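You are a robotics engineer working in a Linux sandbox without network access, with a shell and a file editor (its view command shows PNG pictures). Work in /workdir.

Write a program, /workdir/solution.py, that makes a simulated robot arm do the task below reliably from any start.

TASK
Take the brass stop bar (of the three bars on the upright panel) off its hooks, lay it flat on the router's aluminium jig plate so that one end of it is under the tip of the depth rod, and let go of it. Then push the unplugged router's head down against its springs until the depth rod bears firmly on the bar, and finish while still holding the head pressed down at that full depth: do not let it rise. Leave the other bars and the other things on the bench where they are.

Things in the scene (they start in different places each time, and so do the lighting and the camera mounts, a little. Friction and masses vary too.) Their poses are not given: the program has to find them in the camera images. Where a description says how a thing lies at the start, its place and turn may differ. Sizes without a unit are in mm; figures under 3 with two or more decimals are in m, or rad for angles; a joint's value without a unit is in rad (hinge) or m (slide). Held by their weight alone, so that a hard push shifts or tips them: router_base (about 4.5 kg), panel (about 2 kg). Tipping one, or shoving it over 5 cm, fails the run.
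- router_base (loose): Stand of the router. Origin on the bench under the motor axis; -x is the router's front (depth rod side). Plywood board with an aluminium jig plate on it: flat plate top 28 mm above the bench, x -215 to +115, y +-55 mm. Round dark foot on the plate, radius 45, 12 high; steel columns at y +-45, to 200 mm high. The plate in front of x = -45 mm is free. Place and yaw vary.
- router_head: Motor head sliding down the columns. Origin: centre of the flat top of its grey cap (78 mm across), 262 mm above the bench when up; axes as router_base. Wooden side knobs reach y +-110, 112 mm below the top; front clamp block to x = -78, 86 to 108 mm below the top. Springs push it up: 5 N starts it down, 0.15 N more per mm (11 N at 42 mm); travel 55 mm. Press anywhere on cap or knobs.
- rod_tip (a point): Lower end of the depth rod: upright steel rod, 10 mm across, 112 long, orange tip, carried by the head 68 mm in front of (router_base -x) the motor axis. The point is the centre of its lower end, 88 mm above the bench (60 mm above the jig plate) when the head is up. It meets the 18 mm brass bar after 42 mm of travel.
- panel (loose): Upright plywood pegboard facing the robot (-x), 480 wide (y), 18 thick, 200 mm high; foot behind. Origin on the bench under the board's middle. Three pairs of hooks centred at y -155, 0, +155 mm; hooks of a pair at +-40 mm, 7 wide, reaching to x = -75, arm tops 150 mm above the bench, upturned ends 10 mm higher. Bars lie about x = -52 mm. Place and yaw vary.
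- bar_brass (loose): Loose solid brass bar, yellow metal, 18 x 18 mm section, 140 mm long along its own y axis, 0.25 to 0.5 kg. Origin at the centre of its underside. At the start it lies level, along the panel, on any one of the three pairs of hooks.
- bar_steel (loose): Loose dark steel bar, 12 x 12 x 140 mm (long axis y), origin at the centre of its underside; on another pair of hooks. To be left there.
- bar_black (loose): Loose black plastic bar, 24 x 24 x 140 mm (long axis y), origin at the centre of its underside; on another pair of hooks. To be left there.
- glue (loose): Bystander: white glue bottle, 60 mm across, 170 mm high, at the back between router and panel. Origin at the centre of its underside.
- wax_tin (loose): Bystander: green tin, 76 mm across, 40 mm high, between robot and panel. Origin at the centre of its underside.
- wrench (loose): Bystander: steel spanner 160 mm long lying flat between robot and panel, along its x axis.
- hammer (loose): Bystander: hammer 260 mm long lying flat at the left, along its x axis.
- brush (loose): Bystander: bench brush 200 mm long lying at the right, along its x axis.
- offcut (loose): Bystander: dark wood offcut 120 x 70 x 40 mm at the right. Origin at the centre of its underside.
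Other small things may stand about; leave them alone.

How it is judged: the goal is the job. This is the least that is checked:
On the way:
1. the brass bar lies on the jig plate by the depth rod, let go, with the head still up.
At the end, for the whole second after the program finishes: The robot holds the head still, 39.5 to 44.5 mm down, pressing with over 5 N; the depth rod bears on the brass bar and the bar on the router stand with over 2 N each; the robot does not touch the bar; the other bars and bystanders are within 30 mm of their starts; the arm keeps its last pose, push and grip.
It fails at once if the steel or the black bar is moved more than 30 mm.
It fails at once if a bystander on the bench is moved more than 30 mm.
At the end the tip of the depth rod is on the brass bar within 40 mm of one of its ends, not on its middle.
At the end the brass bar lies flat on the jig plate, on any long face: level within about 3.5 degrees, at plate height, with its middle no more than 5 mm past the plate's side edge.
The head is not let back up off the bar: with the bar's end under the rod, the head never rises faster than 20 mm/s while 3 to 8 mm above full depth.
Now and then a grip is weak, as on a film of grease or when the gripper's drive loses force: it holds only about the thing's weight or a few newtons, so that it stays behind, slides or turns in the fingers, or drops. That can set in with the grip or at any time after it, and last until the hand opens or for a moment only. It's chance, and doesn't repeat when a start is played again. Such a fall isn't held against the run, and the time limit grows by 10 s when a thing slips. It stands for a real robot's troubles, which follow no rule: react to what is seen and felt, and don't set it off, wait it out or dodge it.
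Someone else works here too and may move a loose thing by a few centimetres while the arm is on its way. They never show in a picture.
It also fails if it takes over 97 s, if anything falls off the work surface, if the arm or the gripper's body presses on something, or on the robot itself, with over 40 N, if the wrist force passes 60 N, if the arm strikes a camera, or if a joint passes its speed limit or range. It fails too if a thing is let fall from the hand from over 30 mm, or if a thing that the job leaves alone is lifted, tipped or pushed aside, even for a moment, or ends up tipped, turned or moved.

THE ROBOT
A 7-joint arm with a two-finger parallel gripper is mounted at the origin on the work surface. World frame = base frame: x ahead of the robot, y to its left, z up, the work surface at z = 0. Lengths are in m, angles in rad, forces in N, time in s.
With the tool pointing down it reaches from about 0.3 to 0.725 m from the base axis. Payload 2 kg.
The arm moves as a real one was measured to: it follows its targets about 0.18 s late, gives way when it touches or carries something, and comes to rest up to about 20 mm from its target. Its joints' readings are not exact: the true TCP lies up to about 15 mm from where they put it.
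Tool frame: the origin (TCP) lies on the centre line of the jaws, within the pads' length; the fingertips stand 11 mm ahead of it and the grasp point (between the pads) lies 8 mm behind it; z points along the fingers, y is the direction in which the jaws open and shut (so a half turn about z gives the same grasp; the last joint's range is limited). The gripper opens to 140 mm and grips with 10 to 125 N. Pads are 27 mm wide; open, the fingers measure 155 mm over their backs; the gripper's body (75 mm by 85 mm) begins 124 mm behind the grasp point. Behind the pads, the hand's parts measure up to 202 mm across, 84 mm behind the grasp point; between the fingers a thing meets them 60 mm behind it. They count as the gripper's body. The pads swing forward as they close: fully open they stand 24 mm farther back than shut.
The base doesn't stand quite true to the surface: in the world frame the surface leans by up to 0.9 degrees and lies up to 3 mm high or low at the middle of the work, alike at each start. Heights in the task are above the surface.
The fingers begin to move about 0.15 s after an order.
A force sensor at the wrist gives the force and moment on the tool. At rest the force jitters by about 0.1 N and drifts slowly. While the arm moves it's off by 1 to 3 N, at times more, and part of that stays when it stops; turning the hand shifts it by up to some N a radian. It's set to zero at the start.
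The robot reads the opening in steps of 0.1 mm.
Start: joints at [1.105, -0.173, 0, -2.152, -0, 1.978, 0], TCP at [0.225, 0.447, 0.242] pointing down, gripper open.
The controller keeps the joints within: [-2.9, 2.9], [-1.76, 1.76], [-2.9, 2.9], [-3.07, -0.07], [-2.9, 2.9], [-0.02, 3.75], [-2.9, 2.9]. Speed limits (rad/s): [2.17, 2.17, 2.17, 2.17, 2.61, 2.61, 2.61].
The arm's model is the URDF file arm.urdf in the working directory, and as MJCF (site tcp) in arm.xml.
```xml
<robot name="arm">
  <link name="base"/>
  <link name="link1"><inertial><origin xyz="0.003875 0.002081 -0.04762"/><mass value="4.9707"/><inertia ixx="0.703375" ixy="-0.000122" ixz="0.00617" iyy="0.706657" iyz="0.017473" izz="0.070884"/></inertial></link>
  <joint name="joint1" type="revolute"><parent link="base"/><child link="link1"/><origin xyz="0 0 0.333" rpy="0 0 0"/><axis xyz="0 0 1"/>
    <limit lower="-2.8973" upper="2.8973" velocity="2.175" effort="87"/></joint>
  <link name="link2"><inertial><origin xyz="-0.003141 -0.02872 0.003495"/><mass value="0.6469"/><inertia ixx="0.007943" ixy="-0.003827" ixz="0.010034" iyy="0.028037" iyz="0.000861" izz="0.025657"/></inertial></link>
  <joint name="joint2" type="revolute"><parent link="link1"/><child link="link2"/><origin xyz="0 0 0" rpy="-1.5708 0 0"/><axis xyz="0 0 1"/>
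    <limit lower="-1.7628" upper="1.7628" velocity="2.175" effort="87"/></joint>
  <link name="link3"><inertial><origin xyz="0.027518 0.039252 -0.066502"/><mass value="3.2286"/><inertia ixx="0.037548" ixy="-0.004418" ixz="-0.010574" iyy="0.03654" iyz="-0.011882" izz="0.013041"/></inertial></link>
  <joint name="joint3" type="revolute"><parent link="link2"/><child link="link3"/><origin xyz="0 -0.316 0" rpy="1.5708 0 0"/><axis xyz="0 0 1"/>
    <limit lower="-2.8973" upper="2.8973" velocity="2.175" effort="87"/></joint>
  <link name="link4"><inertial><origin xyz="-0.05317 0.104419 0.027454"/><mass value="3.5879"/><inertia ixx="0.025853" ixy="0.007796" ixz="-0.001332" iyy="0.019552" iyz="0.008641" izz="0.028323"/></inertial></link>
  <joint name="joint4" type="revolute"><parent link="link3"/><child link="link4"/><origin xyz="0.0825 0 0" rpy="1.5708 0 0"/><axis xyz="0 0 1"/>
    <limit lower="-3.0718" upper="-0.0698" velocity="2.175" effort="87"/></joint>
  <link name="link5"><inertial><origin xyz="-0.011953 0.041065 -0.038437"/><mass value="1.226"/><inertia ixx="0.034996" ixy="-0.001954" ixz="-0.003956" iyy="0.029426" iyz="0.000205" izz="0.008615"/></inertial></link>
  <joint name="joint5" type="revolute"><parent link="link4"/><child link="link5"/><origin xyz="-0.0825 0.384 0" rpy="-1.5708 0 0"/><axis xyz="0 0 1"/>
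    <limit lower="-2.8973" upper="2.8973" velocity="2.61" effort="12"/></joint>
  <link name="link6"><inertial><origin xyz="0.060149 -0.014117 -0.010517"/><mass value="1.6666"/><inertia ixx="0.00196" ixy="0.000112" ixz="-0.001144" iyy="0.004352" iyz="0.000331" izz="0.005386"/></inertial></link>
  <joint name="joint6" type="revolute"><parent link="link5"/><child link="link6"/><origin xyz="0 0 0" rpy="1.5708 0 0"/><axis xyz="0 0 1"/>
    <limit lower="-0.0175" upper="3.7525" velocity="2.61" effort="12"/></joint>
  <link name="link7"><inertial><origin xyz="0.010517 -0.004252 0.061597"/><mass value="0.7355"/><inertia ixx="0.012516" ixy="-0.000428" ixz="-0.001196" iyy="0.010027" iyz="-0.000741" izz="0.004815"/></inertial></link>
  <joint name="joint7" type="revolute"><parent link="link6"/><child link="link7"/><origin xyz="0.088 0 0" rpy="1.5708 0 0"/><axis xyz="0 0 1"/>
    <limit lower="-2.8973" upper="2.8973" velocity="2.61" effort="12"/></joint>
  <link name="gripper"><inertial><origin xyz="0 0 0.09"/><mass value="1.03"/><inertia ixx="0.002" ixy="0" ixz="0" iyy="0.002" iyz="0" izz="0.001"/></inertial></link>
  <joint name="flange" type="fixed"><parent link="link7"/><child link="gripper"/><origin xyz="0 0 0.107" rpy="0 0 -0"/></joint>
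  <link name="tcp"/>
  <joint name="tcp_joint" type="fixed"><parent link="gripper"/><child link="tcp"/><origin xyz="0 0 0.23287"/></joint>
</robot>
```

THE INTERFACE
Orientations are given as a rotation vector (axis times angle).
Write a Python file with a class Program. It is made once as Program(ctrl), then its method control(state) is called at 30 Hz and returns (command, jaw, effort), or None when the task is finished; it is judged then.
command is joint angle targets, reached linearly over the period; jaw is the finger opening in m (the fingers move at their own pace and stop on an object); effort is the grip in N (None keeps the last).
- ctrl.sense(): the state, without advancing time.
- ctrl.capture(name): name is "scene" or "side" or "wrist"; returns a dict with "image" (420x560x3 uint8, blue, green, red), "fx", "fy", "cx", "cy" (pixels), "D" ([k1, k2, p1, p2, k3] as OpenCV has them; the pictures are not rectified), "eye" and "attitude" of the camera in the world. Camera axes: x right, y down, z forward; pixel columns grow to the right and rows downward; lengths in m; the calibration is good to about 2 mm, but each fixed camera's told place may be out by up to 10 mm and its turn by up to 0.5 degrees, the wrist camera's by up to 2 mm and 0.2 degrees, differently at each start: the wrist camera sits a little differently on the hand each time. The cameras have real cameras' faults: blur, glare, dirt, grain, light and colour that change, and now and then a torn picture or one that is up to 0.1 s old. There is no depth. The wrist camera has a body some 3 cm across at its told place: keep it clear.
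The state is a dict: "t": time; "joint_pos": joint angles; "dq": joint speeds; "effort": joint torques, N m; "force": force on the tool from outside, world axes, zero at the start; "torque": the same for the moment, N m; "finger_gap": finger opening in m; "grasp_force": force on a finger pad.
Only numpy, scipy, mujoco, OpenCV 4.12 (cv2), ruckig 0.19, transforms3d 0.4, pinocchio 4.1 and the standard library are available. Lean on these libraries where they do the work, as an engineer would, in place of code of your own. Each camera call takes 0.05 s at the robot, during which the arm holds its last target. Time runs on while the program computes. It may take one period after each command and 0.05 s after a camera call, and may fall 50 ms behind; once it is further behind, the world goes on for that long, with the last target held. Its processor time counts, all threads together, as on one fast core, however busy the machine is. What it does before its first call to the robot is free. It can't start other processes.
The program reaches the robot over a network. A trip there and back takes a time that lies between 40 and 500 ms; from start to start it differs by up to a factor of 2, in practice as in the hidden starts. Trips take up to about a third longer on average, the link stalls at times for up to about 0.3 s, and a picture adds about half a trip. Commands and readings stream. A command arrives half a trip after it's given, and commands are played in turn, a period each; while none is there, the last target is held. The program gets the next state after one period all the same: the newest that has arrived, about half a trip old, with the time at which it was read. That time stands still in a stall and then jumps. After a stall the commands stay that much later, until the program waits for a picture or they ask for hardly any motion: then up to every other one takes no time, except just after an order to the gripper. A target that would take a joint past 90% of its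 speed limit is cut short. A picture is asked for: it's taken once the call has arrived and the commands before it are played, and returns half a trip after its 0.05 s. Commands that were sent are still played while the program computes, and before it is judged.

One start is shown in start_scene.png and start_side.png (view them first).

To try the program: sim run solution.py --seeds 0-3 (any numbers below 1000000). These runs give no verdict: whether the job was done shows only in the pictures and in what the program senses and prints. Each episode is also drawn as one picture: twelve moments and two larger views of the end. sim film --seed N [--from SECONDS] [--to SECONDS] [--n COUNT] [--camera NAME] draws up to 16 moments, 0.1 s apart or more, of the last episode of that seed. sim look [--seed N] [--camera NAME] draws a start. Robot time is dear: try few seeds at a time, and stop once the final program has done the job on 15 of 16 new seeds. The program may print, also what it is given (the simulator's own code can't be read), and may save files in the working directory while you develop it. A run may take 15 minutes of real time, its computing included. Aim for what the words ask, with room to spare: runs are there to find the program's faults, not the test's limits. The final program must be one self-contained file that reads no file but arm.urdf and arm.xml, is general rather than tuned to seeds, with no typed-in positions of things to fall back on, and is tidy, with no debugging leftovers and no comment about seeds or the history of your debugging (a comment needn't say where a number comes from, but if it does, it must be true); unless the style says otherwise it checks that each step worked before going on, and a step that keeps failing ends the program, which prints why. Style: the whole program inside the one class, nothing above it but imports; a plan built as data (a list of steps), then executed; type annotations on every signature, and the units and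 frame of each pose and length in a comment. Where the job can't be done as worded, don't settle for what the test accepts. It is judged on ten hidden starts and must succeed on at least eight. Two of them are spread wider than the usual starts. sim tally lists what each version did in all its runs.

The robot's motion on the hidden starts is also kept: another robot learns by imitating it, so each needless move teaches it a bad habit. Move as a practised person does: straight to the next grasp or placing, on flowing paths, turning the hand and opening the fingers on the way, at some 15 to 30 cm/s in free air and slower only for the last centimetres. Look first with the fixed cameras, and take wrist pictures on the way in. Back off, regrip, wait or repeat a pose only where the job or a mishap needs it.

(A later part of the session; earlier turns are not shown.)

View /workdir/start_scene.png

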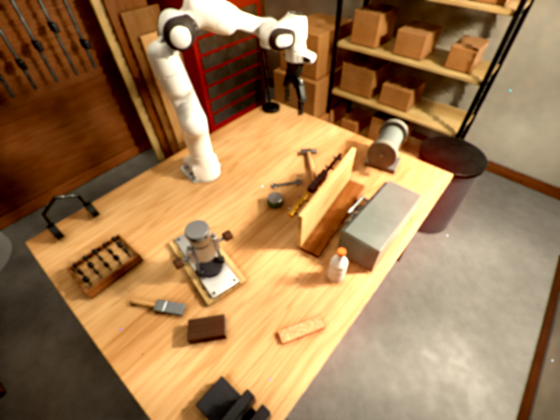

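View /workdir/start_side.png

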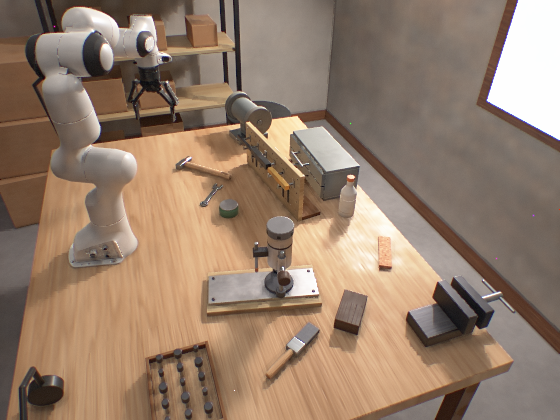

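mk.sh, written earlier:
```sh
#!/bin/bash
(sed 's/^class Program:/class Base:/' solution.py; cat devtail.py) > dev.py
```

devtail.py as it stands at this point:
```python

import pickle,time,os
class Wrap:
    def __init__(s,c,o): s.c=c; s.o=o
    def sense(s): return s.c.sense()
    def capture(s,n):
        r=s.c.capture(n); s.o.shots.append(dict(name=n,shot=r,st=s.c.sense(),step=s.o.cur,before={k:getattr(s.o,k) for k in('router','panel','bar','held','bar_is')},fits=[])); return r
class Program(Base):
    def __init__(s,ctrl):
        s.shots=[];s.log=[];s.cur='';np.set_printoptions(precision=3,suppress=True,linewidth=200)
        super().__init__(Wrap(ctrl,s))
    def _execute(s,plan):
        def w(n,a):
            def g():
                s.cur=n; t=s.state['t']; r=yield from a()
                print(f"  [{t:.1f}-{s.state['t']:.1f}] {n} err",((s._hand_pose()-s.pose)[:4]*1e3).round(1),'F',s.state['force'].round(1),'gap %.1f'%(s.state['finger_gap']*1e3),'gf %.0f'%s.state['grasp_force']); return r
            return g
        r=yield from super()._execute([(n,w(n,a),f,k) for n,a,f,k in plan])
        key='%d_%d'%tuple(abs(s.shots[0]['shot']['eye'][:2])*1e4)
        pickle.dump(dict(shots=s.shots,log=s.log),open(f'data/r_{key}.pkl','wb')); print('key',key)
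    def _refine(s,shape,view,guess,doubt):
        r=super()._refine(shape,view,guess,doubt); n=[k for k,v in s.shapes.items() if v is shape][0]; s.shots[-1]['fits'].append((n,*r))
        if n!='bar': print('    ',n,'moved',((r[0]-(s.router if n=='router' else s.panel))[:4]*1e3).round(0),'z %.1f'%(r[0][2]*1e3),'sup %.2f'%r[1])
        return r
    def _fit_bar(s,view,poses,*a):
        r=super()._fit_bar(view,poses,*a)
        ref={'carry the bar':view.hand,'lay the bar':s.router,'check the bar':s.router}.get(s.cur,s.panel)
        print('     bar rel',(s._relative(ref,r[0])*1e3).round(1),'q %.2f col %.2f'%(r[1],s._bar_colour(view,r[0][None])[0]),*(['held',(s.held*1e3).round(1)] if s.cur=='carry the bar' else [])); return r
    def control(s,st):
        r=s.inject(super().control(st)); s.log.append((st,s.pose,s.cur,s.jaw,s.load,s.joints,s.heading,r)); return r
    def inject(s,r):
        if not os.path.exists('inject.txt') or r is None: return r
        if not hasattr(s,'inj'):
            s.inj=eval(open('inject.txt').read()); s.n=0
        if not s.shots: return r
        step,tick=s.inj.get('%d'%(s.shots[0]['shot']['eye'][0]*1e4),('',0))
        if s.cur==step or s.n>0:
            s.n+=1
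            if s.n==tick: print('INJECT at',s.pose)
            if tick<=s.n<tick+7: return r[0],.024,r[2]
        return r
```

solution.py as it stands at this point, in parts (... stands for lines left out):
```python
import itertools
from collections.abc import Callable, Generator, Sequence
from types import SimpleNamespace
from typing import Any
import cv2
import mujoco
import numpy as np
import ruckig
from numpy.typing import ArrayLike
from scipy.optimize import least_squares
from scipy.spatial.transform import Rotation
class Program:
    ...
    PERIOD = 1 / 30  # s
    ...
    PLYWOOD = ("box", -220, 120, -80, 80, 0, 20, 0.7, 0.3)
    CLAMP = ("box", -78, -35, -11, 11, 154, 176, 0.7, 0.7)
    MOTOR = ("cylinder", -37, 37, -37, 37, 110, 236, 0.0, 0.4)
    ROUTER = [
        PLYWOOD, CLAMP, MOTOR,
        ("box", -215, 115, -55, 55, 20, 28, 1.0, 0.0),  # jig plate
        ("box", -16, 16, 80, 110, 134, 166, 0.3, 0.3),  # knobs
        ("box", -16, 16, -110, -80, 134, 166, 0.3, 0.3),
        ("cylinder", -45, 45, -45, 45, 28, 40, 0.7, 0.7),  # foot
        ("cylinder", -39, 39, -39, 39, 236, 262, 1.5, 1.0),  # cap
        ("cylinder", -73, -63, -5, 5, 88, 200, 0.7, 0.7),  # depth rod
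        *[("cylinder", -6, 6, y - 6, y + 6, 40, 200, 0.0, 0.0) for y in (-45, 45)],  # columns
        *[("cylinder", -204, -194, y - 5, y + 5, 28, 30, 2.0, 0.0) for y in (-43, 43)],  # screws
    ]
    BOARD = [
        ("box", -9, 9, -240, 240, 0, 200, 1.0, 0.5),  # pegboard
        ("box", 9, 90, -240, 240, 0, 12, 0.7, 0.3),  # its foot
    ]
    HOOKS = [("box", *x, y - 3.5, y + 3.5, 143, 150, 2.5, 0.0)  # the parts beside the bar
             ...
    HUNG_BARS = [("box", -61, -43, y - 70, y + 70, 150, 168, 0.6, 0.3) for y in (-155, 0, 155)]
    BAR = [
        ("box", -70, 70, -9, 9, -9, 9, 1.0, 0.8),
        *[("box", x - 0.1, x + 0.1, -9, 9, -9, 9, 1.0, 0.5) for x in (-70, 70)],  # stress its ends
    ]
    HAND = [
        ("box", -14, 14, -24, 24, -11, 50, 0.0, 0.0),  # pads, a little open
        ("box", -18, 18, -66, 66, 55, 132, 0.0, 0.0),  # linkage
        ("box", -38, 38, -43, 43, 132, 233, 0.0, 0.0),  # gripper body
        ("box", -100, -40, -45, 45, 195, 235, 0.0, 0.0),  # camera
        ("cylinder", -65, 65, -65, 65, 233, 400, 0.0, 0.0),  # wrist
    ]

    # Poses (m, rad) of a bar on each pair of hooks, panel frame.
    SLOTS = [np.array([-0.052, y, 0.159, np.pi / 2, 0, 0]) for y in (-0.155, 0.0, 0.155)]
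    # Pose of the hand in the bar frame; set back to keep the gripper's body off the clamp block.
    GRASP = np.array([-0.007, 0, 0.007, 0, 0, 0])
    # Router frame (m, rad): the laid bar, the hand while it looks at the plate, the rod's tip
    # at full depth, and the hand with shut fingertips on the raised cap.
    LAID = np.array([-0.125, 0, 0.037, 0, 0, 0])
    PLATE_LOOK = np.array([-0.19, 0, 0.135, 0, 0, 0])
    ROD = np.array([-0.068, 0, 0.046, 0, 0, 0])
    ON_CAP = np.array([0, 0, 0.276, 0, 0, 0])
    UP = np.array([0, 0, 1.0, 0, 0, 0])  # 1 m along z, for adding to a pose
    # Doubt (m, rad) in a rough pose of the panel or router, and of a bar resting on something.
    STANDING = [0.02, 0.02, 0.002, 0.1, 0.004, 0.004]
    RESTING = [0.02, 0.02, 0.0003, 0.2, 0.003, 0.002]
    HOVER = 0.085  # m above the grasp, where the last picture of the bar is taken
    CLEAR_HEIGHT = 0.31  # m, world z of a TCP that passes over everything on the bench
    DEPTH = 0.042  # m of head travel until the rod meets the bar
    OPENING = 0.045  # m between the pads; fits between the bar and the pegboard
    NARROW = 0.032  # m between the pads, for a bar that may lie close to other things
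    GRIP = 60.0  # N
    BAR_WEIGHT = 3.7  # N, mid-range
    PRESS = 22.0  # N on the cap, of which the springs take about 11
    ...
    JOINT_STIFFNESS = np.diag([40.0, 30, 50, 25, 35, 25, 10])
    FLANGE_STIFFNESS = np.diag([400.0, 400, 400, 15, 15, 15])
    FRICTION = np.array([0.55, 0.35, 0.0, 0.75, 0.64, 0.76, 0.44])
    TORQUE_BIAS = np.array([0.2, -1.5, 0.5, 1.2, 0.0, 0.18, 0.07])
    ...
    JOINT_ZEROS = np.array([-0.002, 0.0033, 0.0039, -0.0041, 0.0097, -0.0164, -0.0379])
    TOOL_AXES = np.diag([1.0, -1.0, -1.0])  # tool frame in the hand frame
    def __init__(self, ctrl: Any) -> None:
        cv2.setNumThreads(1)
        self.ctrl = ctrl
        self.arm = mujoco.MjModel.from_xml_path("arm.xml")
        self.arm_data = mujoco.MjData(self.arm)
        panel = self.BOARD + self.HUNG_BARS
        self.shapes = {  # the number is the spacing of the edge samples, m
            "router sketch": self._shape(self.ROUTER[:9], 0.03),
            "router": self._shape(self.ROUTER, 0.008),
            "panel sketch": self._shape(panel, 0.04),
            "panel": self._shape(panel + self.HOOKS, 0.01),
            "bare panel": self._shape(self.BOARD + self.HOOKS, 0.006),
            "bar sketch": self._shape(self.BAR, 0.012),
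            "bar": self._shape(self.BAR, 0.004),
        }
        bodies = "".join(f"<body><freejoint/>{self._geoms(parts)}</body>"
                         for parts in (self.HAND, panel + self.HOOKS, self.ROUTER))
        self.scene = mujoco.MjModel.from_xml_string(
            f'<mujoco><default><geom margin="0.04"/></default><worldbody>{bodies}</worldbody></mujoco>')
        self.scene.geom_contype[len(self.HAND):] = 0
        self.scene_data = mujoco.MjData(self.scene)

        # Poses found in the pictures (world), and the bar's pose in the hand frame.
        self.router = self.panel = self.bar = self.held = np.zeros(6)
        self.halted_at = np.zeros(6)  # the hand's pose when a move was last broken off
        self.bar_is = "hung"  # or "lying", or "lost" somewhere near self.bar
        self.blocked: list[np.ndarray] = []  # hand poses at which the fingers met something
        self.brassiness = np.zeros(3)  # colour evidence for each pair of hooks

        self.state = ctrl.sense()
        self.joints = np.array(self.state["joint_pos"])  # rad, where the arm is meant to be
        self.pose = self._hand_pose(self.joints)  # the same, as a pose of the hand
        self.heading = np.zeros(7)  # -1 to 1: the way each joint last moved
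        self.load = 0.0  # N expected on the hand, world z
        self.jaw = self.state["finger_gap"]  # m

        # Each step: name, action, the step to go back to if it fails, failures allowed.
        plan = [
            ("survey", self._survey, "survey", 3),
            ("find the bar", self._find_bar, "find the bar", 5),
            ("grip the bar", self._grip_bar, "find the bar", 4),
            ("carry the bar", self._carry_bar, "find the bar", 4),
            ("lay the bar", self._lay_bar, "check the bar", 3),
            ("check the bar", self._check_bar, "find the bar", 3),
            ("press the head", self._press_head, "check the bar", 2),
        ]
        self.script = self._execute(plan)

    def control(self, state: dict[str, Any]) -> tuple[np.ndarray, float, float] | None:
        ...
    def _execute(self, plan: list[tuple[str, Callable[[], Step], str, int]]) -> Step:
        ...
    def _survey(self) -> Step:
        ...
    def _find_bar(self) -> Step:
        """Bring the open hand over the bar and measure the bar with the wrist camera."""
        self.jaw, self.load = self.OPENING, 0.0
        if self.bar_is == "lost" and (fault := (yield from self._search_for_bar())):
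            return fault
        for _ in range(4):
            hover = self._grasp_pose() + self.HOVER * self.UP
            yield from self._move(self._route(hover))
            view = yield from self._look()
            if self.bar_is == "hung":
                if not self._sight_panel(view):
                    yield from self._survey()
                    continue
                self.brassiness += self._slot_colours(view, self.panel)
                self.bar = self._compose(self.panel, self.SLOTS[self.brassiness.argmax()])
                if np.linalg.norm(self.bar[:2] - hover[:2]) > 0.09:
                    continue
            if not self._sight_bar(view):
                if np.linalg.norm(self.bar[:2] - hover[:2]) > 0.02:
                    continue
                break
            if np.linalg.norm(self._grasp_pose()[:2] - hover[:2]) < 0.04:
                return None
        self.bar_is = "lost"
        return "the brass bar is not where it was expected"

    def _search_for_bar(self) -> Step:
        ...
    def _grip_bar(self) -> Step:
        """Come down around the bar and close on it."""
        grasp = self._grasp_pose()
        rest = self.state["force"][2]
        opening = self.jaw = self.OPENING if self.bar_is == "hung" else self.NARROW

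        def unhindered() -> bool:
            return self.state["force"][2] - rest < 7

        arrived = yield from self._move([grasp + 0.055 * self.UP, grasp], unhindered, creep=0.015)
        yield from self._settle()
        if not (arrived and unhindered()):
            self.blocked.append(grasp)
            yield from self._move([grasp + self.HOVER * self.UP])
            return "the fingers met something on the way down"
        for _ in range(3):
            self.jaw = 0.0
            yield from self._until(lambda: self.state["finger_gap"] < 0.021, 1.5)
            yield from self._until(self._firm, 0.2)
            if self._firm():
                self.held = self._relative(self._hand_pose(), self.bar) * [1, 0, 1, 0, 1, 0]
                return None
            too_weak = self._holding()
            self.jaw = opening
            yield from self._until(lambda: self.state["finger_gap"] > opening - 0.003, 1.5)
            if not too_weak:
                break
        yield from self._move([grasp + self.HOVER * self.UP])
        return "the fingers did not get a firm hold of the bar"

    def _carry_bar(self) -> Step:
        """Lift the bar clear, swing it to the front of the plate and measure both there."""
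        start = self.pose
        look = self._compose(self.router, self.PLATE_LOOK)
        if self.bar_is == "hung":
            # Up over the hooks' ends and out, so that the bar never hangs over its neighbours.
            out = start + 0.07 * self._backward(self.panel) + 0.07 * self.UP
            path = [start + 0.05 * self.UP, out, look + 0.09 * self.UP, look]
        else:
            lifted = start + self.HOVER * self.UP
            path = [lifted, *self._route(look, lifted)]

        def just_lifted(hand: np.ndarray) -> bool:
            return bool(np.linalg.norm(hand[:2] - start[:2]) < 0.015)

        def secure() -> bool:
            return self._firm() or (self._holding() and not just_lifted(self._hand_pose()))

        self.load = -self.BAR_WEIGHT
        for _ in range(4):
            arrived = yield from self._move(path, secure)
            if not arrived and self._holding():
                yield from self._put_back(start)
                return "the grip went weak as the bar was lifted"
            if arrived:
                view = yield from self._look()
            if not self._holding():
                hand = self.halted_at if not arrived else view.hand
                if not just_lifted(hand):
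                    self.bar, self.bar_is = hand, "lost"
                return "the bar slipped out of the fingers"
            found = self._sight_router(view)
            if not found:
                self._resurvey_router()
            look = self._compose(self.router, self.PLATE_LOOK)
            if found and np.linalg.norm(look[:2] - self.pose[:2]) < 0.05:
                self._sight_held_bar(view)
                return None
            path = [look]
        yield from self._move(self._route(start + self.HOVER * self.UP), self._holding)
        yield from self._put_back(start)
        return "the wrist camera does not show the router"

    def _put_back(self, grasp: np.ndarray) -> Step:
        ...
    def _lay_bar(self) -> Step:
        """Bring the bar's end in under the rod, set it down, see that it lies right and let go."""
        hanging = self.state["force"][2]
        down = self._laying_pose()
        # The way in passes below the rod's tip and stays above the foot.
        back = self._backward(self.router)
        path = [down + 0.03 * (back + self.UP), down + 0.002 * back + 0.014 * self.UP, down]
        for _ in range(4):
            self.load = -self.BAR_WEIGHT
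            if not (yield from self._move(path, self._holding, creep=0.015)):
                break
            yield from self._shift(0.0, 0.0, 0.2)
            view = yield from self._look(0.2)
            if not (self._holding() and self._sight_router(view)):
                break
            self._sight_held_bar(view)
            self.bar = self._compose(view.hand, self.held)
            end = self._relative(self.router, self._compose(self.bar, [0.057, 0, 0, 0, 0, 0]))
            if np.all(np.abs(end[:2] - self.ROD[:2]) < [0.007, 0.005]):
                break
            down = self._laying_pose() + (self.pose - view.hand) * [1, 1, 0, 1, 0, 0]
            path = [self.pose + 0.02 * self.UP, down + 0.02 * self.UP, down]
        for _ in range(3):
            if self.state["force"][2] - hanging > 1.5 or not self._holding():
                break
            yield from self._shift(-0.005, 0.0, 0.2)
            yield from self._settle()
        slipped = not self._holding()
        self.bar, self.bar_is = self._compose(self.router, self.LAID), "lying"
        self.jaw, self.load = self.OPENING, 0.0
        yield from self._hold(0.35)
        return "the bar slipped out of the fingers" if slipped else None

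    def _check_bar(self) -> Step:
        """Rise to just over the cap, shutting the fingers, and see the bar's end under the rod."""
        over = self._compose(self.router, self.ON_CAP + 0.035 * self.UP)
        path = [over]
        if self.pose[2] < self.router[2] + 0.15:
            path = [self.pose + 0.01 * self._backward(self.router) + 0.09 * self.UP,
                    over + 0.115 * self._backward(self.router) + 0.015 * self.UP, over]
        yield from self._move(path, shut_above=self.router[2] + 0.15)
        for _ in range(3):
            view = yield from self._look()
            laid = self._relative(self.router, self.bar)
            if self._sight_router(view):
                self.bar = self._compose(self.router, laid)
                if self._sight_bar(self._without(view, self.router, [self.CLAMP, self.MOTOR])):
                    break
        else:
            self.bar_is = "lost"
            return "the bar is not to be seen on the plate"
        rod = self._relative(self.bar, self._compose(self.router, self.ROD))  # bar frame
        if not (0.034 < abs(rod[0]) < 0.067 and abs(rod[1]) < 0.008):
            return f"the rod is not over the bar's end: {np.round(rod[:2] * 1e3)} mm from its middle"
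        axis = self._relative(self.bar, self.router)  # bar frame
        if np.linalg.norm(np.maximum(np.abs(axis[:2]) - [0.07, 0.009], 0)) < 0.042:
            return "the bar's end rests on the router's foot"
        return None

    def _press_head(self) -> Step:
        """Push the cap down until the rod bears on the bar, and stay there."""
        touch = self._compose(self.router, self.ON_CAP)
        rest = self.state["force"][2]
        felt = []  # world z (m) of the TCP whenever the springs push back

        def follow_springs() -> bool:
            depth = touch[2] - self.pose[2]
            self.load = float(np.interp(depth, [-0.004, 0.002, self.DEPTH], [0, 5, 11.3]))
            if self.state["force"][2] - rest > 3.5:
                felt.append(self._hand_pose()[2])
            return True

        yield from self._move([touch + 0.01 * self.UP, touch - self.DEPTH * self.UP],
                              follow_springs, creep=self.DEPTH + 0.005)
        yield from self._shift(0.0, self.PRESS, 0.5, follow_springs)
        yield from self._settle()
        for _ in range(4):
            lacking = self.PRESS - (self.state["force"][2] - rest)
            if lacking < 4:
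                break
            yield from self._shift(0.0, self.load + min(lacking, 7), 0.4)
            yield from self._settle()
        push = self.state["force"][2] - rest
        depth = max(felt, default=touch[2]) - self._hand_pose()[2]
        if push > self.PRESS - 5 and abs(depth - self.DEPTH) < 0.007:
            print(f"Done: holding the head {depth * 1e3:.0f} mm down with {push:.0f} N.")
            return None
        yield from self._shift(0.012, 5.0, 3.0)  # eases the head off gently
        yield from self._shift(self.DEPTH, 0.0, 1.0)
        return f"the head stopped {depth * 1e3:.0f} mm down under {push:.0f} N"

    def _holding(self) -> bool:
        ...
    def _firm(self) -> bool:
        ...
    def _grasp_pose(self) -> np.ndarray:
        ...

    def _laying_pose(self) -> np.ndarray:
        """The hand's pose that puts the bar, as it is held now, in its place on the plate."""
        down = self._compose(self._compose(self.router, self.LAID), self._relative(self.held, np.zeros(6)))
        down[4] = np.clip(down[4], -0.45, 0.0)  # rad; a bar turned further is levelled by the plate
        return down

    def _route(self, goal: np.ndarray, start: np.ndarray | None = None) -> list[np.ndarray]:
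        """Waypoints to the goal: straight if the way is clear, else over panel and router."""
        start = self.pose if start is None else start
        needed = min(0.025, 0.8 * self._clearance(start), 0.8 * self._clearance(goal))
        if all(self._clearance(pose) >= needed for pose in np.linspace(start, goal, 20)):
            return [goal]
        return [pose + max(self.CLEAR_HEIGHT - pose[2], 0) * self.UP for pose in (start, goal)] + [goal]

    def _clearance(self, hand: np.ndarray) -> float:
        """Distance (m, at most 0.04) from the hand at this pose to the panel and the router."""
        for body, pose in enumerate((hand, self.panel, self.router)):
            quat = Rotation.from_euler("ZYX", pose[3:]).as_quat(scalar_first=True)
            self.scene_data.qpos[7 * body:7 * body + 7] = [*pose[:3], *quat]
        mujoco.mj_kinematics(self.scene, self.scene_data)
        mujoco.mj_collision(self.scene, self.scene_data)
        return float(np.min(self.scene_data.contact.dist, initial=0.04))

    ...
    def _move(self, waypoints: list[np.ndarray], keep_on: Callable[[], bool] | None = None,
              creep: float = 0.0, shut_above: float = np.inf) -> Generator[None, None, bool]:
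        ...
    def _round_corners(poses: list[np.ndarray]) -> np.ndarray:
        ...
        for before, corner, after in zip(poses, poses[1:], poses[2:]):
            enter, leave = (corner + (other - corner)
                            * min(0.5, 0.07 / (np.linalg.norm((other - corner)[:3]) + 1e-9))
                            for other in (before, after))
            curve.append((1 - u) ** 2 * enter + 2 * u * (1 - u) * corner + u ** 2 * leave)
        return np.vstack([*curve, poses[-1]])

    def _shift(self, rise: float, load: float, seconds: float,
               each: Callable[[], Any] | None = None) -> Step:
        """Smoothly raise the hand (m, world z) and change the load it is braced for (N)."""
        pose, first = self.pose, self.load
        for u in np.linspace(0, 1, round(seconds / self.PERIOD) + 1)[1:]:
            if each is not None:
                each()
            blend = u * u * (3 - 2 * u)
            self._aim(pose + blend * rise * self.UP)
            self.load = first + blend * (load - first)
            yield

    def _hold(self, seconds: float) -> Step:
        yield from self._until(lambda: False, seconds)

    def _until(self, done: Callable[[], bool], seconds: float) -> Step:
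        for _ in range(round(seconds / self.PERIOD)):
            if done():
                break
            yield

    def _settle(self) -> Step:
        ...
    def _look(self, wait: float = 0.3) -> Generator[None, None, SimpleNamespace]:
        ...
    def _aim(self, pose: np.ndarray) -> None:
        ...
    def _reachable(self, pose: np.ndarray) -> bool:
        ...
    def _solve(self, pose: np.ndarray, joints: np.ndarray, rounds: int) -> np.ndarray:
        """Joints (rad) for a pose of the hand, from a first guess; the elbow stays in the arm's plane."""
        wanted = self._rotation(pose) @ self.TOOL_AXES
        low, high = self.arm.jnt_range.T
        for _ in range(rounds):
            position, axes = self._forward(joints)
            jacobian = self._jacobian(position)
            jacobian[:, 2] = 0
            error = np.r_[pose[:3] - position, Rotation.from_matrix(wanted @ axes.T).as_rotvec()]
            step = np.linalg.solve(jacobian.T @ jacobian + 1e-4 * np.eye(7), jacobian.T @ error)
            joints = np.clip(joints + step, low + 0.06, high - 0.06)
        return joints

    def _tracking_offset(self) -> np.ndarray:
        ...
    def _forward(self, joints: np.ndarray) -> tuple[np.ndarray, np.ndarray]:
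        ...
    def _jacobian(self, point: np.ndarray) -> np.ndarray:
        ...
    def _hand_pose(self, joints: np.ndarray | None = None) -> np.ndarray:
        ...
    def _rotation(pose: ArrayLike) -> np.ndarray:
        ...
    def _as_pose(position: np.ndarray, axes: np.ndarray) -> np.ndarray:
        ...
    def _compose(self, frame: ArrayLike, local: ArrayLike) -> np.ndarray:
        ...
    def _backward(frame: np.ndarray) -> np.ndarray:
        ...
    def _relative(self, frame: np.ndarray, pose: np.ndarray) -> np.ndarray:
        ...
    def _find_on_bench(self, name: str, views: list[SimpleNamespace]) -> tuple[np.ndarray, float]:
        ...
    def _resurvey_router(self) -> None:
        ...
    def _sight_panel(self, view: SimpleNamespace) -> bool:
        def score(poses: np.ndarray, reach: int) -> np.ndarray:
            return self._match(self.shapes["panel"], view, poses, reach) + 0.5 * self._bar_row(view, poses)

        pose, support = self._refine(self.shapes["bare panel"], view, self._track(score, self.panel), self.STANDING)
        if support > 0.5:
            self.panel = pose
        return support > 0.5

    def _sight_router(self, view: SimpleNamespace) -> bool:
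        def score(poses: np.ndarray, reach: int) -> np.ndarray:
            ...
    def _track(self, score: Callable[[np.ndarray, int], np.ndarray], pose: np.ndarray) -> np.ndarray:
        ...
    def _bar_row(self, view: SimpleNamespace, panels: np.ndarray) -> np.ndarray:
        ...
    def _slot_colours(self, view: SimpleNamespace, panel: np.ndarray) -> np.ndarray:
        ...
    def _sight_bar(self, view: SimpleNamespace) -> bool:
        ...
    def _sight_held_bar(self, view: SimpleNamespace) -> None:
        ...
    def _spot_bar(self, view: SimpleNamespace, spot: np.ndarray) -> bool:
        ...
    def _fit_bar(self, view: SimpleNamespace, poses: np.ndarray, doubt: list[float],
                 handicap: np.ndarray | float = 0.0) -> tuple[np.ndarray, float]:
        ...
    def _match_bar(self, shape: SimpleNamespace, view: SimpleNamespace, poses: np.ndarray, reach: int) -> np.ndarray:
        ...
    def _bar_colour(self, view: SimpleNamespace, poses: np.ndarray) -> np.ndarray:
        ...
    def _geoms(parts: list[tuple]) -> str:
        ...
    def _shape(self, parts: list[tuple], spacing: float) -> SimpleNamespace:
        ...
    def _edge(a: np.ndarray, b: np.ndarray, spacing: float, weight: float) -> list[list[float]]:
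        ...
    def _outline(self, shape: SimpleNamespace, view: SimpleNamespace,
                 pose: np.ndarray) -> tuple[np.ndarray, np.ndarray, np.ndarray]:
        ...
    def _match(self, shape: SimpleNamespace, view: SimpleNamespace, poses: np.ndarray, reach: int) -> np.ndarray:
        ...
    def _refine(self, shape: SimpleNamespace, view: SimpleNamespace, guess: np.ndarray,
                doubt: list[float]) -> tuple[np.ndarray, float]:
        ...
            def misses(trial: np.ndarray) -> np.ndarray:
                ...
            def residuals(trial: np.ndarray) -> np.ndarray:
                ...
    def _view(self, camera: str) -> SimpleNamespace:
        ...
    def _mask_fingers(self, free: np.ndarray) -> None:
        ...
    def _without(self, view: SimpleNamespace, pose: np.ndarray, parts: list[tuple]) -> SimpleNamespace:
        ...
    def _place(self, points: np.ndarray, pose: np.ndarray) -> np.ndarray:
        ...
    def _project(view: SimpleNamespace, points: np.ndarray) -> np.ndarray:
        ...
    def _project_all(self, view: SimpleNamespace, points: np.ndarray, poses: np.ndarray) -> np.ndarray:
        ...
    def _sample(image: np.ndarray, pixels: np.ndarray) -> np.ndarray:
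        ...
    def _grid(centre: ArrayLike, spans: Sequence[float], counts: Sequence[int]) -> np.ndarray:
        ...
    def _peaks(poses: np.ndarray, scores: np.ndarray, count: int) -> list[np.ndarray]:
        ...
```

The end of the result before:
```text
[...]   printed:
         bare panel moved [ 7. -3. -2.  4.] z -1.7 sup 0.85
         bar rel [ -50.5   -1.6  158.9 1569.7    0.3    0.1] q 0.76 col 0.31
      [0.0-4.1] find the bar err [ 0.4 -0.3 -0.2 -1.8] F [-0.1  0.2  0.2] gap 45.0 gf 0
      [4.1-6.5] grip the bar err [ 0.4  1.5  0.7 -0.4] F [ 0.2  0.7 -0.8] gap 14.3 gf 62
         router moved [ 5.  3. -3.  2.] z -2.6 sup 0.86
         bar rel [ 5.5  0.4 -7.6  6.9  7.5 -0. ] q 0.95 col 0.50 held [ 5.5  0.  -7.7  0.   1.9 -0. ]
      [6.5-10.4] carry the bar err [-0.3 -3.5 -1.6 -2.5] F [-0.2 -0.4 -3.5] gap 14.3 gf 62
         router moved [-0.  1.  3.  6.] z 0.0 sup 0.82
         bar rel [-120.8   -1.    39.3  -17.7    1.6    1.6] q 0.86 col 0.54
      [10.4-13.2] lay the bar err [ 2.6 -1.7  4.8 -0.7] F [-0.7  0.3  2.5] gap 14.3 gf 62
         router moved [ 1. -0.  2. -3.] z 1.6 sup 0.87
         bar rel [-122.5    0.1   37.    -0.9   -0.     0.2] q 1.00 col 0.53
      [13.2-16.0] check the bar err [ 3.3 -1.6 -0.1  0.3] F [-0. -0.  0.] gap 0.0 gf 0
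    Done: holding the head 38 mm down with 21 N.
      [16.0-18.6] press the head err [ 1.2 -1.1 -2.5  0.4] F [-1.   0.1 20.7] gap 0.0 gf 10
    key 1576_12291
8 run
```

```bash
cd /workdir; python - <<'E'
exec(open('ed.py').read())
rep("0.276","0.274")
rep("LAID = np.array([-0.125","LAID = np.array([-0.127")
rep("[0.057, 0, 0, 0, 0, 0]))","[0.057, 0, 0, 0, 0, 0]))  # router frame")
rep("self._until(self._firm, 0.2)","self._until(self._firm, 0.5)")
rep('''        *[("cylinder", -6, 6''','''    ]
    FITTINGS = [  # of the router; too small to search the bench for
        *[("cylinder", -6, 6''')
rep("self._shape(self.ROUTER[:9], 0.03)","self._shape(self.ROUTER, 0.03)")
rep("self._shape(self.ROUTER, 0.008)","self._shape(router, 0.008)")
rep("        panel = self.BOARD + self.HUNG_BARS\n","        router, panel = self.ROUTER + self.FITTINGS, self.BOARD + self.HUNG_BARS\n")
rep("panel + self.HOOKS, self.ROUTER))","panel + self.HOOKS, router))")
rep('''    HAND = [
''','''    HAND = [
        ("box", -63, 77, -9, 9, -16, 2, 0.0, 0.0),  # the bar, while it is carried
''')
rep('''        for body, pose in enumerate((hand,''','''        self.scene.geom_contype[0] = self.scene.geom_conaffinity[0] = self.load < 0
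        for body, pose in enumerate((hand,''')
rep("from the hand at this pose to","from the hand at this pose, with its load, to")
rep('''            lifted = start + self.HOVER * self.UP
            path = [lifted, *self._route(look, lifted)]
''','''            # A bar that lay under the hooks is drawn out before it goes any higher.
            x, y = self._relative(self.panel, start)[:2]  # m, panel frame
            out = x + 0.16 if -0.16 < x < 0 and abs(y) < 0.3 else 0.0
            lifted = start + self.HOVER * self.UP + out * self._backward(self.panel)
            path = [start + 0.06 * self.UP, lifted, *self._route(look, lifted)]
''')
rep('''        self.load = -self.BAR_WEIGHT
        for _ in range(4):
            arrived''','''        for _ in range(4):
            arrived''')
rep('''        start = self.pose
        look =''','''        start, self.load = self.pose, -self.BAR_WEIGHT
        look =''')
rep("over = self._compose(self.router, self.ON_CAP + 0.035 * self.UP)","over = self._cap_pose() + 0.035 * self.UP")
rep("    def _route(",'''    def _cap_pose(self) -> np.ndarray:
        """The hand's pose on the raised cap; at the limit of the arm's reach it leans back a little."""
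        lean = np.interp(np.linalg.norm(self.router[:2]), [0.67, 0.77], [0, 0.25])
        return self._compose(self.router, self.ON_CAP + [0, 0, 0.012 * lean, 0, -lean, 0])

    def _route(''')
between("        touch = self._compose(self.router, self.ON_CAP)","        yield from self._settle()\n        for _ in range(4):\n            lacking",'''        touch = self._cap_pose()
        rest = self.state["force"][2]

        def brace_for_springs() -> bool:
            self.load = float(np.interp(touch[2] - self.pose[2], [-0.004, 0.002, self.DEPTH], [0, 5, 11.3]))
            return True

        yield from self._move([touch + 0.01 * self.UP, touch - self.DEPTH * self.UP],
                              brace_for_springs, creep=self.DEPTH + 0.005)
        yield from self._shift(0.0, self.PRESS, 0.5)
''')
rep("max(felt, default=touch[2]) -","touch[2] -")
rep("        yield from self._shift(0.012, 5.0, 3.0)  # eases the head off gently\n","        yield from self._shift(0.0, 11.0, 0.5)\n        yield from self._shift(0.012, 9.0, 2.5)  # eases the head off gently\n")
rep('''seconds: float,
               each: Callable[[], Any] | None = None) -> Step:''','''seconds: float) -> Step:''')
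rep("            if each is not None:\n                each()\n","")
rep('''            jacobian = self._jacobian(position)
            jacobian[:, 2] = 0
            error = np.r_[pose[:3] - position, Rotation.from_matrix(wanted @ axes.T).as_rotvec()]
''','''            jacobian = weights[:, None] * self._jacobian(position)
            jacobian[:, 2] = 0
            error = weights * np.r_[pose[:3] - position, Rotation.from_matrix(wanted @ axes.T).as_rotvec()]
''')
rep("        low, high = self.arm.jnt_range.T\n","        low, high = self.arm.jnt_range.T\n        weights = np.array([1, 1, 1, 0.3, 0.3, 0.3])  # at a limit, tilt gives way before position\n")
s=s.replace("support > 0.5","support > 0.4")
save()
s=open('devtail.py').read()
i=s.index("        step,tick=")
s=s[:i]+'''        step,tick,mode=s.inj.get('%d'%(s.shots[0]['shot']['eye'][0]*1e4),('',0,''))
        if s.cur==step or s.n>0:
            s.n+=1
            if s.n==tick: print('INJECT at',s.pose); s.weak=True
            if mode=='open' and tick<=s.n<tick+7: return r[0],.024,r[2]
            if mode=='weak' and s.n>=tick:
                if r[1]>0 and s.state['finger_gap']<.025: s.weak=False
                if s.weak: return r[0],r[1],10
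        return r
'''
open('devtail.py','w').write(s)
E
echo "{'1829':('carry the bar',2,'weak'),'1482':('lay the bar',14,'open'),'1662':('carry the bar',3,'open'),'1483':('grip the bar',1,'weak'),'1813':('carry the bar',25,'open'),'1801':('carry the bar',60,'open')}" > inject.txt; ./mk.sh; sim run dev.py --seeds 4-9 | grep -v -e drawn -e survey -e 'q 0.[0-4]' -e moved.*sup
```

```text
seed 4: ran (21.32 s, 1.55 s of it while the program computed)
  peaks (forces smoothed over 0.04 s; joint_speed as a share of its limit): {'wrist_N': 23.85, 'joint_speed': 0.42}
  printed:
         bar rel [ -52.3 -154.7  159.  1568.5   -0.1    0.2] q 0.82 col 0.28
      [0.0-6.1] find the bar err [ 1.7 -1.2  0.3 -0.8] F [ 0.2 -0.1 -0. ] gap 45.0 gf 0
      [6.1-8.4] grip the bar err [ 0.3  0.3  1.8 -1. ] F [-4.8  0.1  7.6] gap 15.2 gf 46
    INJECT at [ 0.438  0.028  0.163  1.317 -0.001 -0.002]
         bar rel [ 6.4  0.2 -8.6  0.7  3.  -0.1] q 0.74 col 0.26 held [ 6.6  0.  -8.8  0.   1.4 -0. ]
      [8.4-11.6] carry the bar err [ 1.5 -3.2 -1.6 -2.6] F [-0.1  1.  -2.9] gap 14.5 gf 62
         bar rel [-123.6   -0.6   38.8   -7.3   -4.5    1.4] q 0.79 col 0.34
      [11.6-14.5] lay the bar err [ 1.7 -1.2  2.1 -0.2] F [ 0.4  0.5 -0.8] gap 15.6 gf 46
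         bar rel [-123.7    0.5   37.    -5.4    0.     0.2] q 0.97 col 0.41
      [14.5-17.2] check the bar err [ 2.5 -1.6 -0.   0.4] F [0.3 0.7 0.2] gap 0.0 gf 0
    Done: holding the head 39 mm down with 23 N.
      [17.2-19.8] press the head err [ 2.8 -2.   2.6  0.3] F [-0.2  0.9 23.7] gap 0.0 gf 12
    key 1829_12570
seed 5: ran (35.68 s, 2.0 s of it while the program computed)
  peaks (forces smoothed over 0.04 s; joint_speed as a share of its limit): {'wrist_N': 22.36, 'joint_speed': 0.5}
  printed:
         bar rel [ -52.6    4.6  159.  1568.7   -0.1    0.3] q 0.94 col 0.38
      [0.0-4.2] find the bar err [ 0.3 -0.4 -0.6 -2. ] F [-0.3 -0.3  0.2] gap 45.0 gf 0
      [4.2-6.6] grip the bar err [0.6 0.6 0.6 0.6] F [ 1.6  0.2 -1.6] gap 14.5 gf 62
      [6.6-7.6] carry the bar err [ 49.6  39.4  -6.9 207.2] F [0.4 0.8 1. ] gap 0.0 gf 0
    7.6 s, carry the bar: the bar slipped out of the fingers
         bar rel [ -51.     4.9  159.  1572.3    0.2    0.3] q 1.00 col 0.37
      [7.6-9.2] find the bar err [-0.1  1.4 -1.  -1.2] F [-0.2 -0.3  0.1] gap 45.0 gf 0
      [9.2-11.6] grip the bar err [ 0.4  1.6  0.6 -1.5] F [ 1.6  0.4 -2.1] gap 14.4 gf 62
         bar rel [ 3.2  0.4 -7.5 -4.   2.8  0.1] q 0.91 col 0.46 held [ 5.5  0.  -7.6  0.   3.7 -0. ]
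      [11.6-14.8] carry the bar err [ 1.8 -2.5 -3.4 -2.2] F [ 0.5 -0.5 -3.8] gap 14.4 gf 62
    INJECT at [ 0.509 -0.172  0.103 -0.437 -0.002 -0.   ]
      [14.8-16.6] lay the bar err [ 5.1 -0.  13.9 -0.2] F [ 0.9 -0.7  0.6] gap 0.0 gf 0
    16.6 s, lay the bar: the bar slipped out of the fingers
         bar rel [-159.9   26.4   37.    19.9   -0.1    0. ] q 1.00 col 0.67
      [16.6-19.3] check the bar err [ 2.9 -0.1 -0.4 -0.5] F [ 0.6 -0.3  0.2] gap 0.0 gf 0
    19.3 s, check the bar: the rod is not over the bar's end: [ 91. -28.] mm from its middle
         bar rel [-124.  -308.5   36.2 -532.2   -3.2   -2.1] q 0.92 col 0.63
      [19.3-22.0] find the bar err [ 3.4  1.9 -1.6  3.1] F [ 0.6 -0.3  0. ] gap 45.0 gf 0
      [22.0-24.3] grip the bar err [3.4 2.4 0.8 2.5] F [-4.6  5.3 28. ] gap 16.4 gf 29
         bar rel [ 2.9  0.9 -8.7  2.8  3.   0.1] q 0.85 col 0.47 held [ 4.8 -0.  -8.8 -0.   2.7 -0. ]
      [24.3-26.1] carry the bar err [ 4.  -3.1 -1.3  0.2] F [ 0.4 -0.5 -3.5] gap 14.5 gf 61
         bar rel [-125.1    0.7   37.7    2.8   -2.3   -0.3] q 0.74 col 0.61
      [26.1-28.8] lay the bar err [1.3 0.4 0.6 0.8] F [ 0.   0.1 -0.4] gap 14.5 gf 62
         bar rel [-135.     0.6   37.    -1.5   -0.     0.1] q 1.00 col 0.60
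      [28.8-31.6] check the bar err [ 3.  -0.3  0.2 -0.6] F [ 0.5 -0.5 -0.2] gap 0.0 gf 0
    Done: holding the head 42 mm down with 22 N.
      [31.6-34.2] press the head err [ 2.1 -0.9  0.2  1.4] F [ 0.8 -0.6 22.2] gap 0.0 gf 11
    key 1482_12323
seed 6: ran (25.95 s, 1.43 s of it while the program computed)
  peaks (forces smoothed over 0.04 s; joint_speed as a share of its limit): {'wrist_N': 21.82, 'joint_speed': 0.43}
  printed:
         bar rel [ -53.3  152.1  159.  1572.5   -0.1   -0.1] q 0.79 col 0.24
      [0.0-3.4] find the bar err [ 0.5 -0.1  0.1 -1.8] F [-0.7  0.2  0.3] gap 45.0 gf 0
      [3.4-5.7] grip the bar err [ 0.9  0.1  0.8 -2.1] F [-2.6 -0.9  4.5] gap 15.2 gf 45
    INJECT at [ 0.45   0.295  0.164  1.737 -0.    -0.001]
      [5.7-8.0] carry the bar err [ 3.5  3.4 13.1 -1. ] F [0.3 0.6 1.9] gap 16.4 gf 15
    8.0 s, carry the bar: the grip went weak as the bar was lifted
         bar rel [ -49.7  154.   159.  1577.8   -0.1    0.1] q 0.82 col 0.17
      [8.0-10.1] find the bar err [ 0.7  1.9 -3.2 -0.8] F [-0.4  0.1 -0.2] gap 45.0 gf 0
      [10.1-12.5] grip the bar err [ 0.2  1.4  1.1 -1.5] F [-0.1 -0.3 -2.2] gap 14.4 gf 62
         bar rel [ 5.   1.  -8.   0.3  2.3 -0.1] q 0.82 col 0.25 held [ 5.6  0.  -8.1  0.   2.8 -0. ]
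      [12.5-16.4] carry the bar err [-1.2 -2.6 -3.5 -2.6] F [ 0.4 -1.  -4.2] gap 14.4 gf 62
         bar rel [-123.8   -0.6   38.5   -0.4   -5.7    0.8] q 0.78 col 0.34
      [16.4-19.2] lay the bar err [ 1.1 -0.8  1.8 -0.6] F [-0.9  0.1 -0.5] gap 18.4 gf 1
         bar rel [-124.1   -0.3   37.     5.3   -0.     0.1] q 1.00 col 0.39
      [19.2-21.8] check the bar err [ 3.2 -1.1 -2.1  0.3] F [ 0.3 -0.6  0.3] gap 0.0 gf 0
    Done: holding the head 42 mm down with 21 N.
      [21.8-24.4] press the head err [ 1.8 -1.3  0.1 -0.1] F [ 0.4 -1.  21.7] gap 0.0 gf 11
    key 1662_12382
seed 7: ran (20.74 s, 1.31 s of it while the program computed)
  peaks (forces smoothed over 0.04 s; joint_speed as a share of its limit): {'wrist_N': 22.45, 'joint_speed': 0.45}
  printed:
         bar rel [ -50.4  156.7  159.  1566.6   -0.2    0. ] q 0.72 col 0.21
      [0.0-3.6] find the bar err [ 1.3 -0.4 -0.7 -1.3] F [-0.2  0.1 -0. ] gap 45.0 gf 0
    INJECT at [ 0.548  0.296  0.251  1.424 -0.    -0.   ]
      [3.6-7.3] grip the bar err [1.4 1.9 0.  0.1] F [ 1.2  0.6 -2.6] gap 14.4 gf 62
         bar rel [ 4.8 -0.3 -6.8  4.4  1.1 -0.1] q 0.80 col 0.22 held [ 4.9  0.  -7.  -0.   1.3  0. ]
      [7.3-11.1] carry the bar err [-0.9 -4.  -3.1 -1.4] F [-0.2 -0.3 -4.3] gap 14.4 gf 62
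         bar rel [-122.5   -2.1   39.    -7.4   -9.7    0. ] q 0.84 col 0.31
      [11.1-14.0] lay the bar err [ 1.3 -2.4  3.8 -0.4] F [-0.1 -0.5 -0.1] gap 24.3 gf 0
         bar rel [-123.4   -2.1   37.     1.9   -0.     0.1] q 1.00 col 0.32
      [14.0-16.6] check the bar err [ 2.8 -1.7 -0.8  0.7] F [-0.2 -0.4  0. ] gap 0.0 gf 0
    Done: holding the head 41 mm down with 22 N.
      [16.6-19.3] press the head err [ 2.  -1.   0.8  0.5] F [-0.3 -0.4 22.3] gap 0.0 gf 11
    key 1483_12445
seed 8: ran (32.57 s, 2.11 s of it while the program computed)
  peaks (forces smoothed over 0.04 s; joint_speed as a share of its limit): {'wrist_N': 21.72, 'joint_speed': 0.44}; upsets: ['router_base was moved 16 mm at 21.9 s']
  printed:
         bar rel [ -52.6  156.2  159.  1573.    -0.    -0.1] q 0.77 col 0.25
      [0.0-4.3] find the bar err [ 1.1 -0.6 -1.  -1.2] F [ 0.1  0.1 -0.1] gap 45.0 gf 0
      [4.3-6.7] grip the bar err [0.4 3.5 0.1 1.1] F [-1.1 -0.3  4.3] gap 15.2 gf 44
    INJECT at [ 0.523  0.232  0.233  1.358 -0.001  0.001]
      [6.7-8.6] carry the bar err [ 29.4  71.9   9.  218.6] F [-0.6  0.4 -0.6] gap 0.0 gf 0
    8.6 s, carry the bar: the bar slipped out of the fingers
         bar rel [-165.4   99.3    8.7 1457.8    0.5   -1.2] q 0.94 col 0.25
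         bar rel [-162.2   99.4    8.7 1529.2    0.6   -1.3] q 0.66 col 0.21
         bar rel [-165.3   99.2    8.7 1455.3    0.6   -0.8] q 0.82 col 0.26
      [8.6-13.5] find the bar err [ 0.8  2.  -1.2 -1.3] F [ 0.3 -0.1 -0.2] gap 45.0 gf 0
      [13.5-15.9] grip the bar err [0.8 2.3 0.9 1.1] F [-3.2 -2.4  2.6] gap 14.9 gf 49
         bar rel [ 3.1 -0.7 -8.9  9.2 -0.1  0.1] q 0.96 col 0.28 held [ 4.6  0.  -8.9 -0.   2.7 -0. ]
      [15.9-20.8] carry the bar err [ 0.2 -2.9 -1.2 -2.1] F [-0.5  1.  -3.7] gap 14.2 gf 63
         bar rel [-130.9  -14.4   38.5   -5.5   -7.4    1. ] q 0.90 col 0.36
         bar rel [-125.7    2.1   38.2   -4.    -7.1    1.7] q 0.94 col 0.36
      [20.8-25.7] lay the bar err [2.8 1.1 1.5 0.8] F [-0.1  1.2  0.1] gap 14.2 gf 63
         bar rel [-127.1    2.4   37.   -10.1    0.     0.2] q 1.00 col 0.42
      [25.7-28.4] check the bar err [ 3.2  0.3 -1.7  0.8] F [-0.3  1.   0.1] gap 0.0 gf 0
    Done: holding the head 42 mm down with 21 N.
      [28.4-31.1] press the head err [ 2.3 -1.  -0.4  0.3] F [ 0.   1.  21.6] gap 0.0 gf 11
    key 1813_12429
seed 9: ran (30.17 s, 2.06 s of it while the program computed)
  peaks (forces smoothed over 0.04 s; joint_speed as a share of its limit): {'wrist_N': 21.71, 'joint_speed': 0.53}; upsets: ['router_base was moved 22 mm at 19.6 s']
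  printed:
         bar rel [ -53.2    3.2  159.  1568.8   -0.4    0.2] q 0.97 col 0.27
      [0.0-3.6] find the bar err [ 0.  -0.4 -0.  -2. ] F [-0.1  0.2 -0.3] gap 45.0 gf 0
      [3.6-6.0] grip the bar err [ 0.1  1.1  0.8 -0.3] F [ 1.7  1.4 -2.7] gap 14.4 gf 61
    INJECT at [ 0.364 -0.103  0.229  0.765 -0.     0.001]
      [6.0-9.0] carry the bar err [  6.3  69.8  17.6 249.4] F [-0.7 -1.1 -1. ] gap 0.0 gf 0
    9.0 s, carry the bar: the bar slipped out of the fingers
         bar rel [-297.4 -406.1    8.3  226.    -2.4   -0.6] q 0.81 col 0.14
         bar rel [-299.6 -406.1    8.3  221.5   -2.4   -0.4] q 0.88 col 0.22
      [9.0-13.8] find the bar err [ 1.4  1.  -2.5 -0.7] F [-0.5 -0.3 -0.4] gap 45.0 gf 0
      [13.8-16.1] grip the bar err [2.9 0.8 1.3 1.6] F [ 2.8 -1.6 -3.8] gap 14.2 gf 63
         bar rel [   6.5    1.1  -11.9  -13.2 -197.    -0. ] q 0.89 col 0.25 held [   6.7    0.   -11.8   -0.  -197.1    0. ]
      [16.1-18.5] carry the bar err [-1.8 -1.6  0.6 -0.8] F [-0.6 -0.5 -4.5] gap 14.2 gf 62
         bar rel [-105.    12.9   47.    -5.  -205.9   -1.8] q 0.77 col 0.17
         bar rel [-120.8   -3.5   47.    -2.  -202.6    0.6] q 0.77 col 0.18
      [18.5-23.4] lay the bar err [ 3.2 -5.3  8.9 -2.5] F [-0.7 -0.   7.6] gap 14.2 gf 64
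         bar rel [-121.9   -4.    37.    -7.9   -0.     0.2] q 1.00 col 0.39
      [23.4-26.1] check the bar err [ 3.1 -0.7 -0.1  1.1] F [-0.5 -0.4  0.1] gap 0.0 gf 0
    Done: holding the head 42 mm down with 21 N.
      [26.1-28.6] press the head err [ 1.9 -1.7 -0.5 -0.2] F [-0.2 -0.8 21.2] gap 0.0 gf 11
    key 1801_12247
6 run
```

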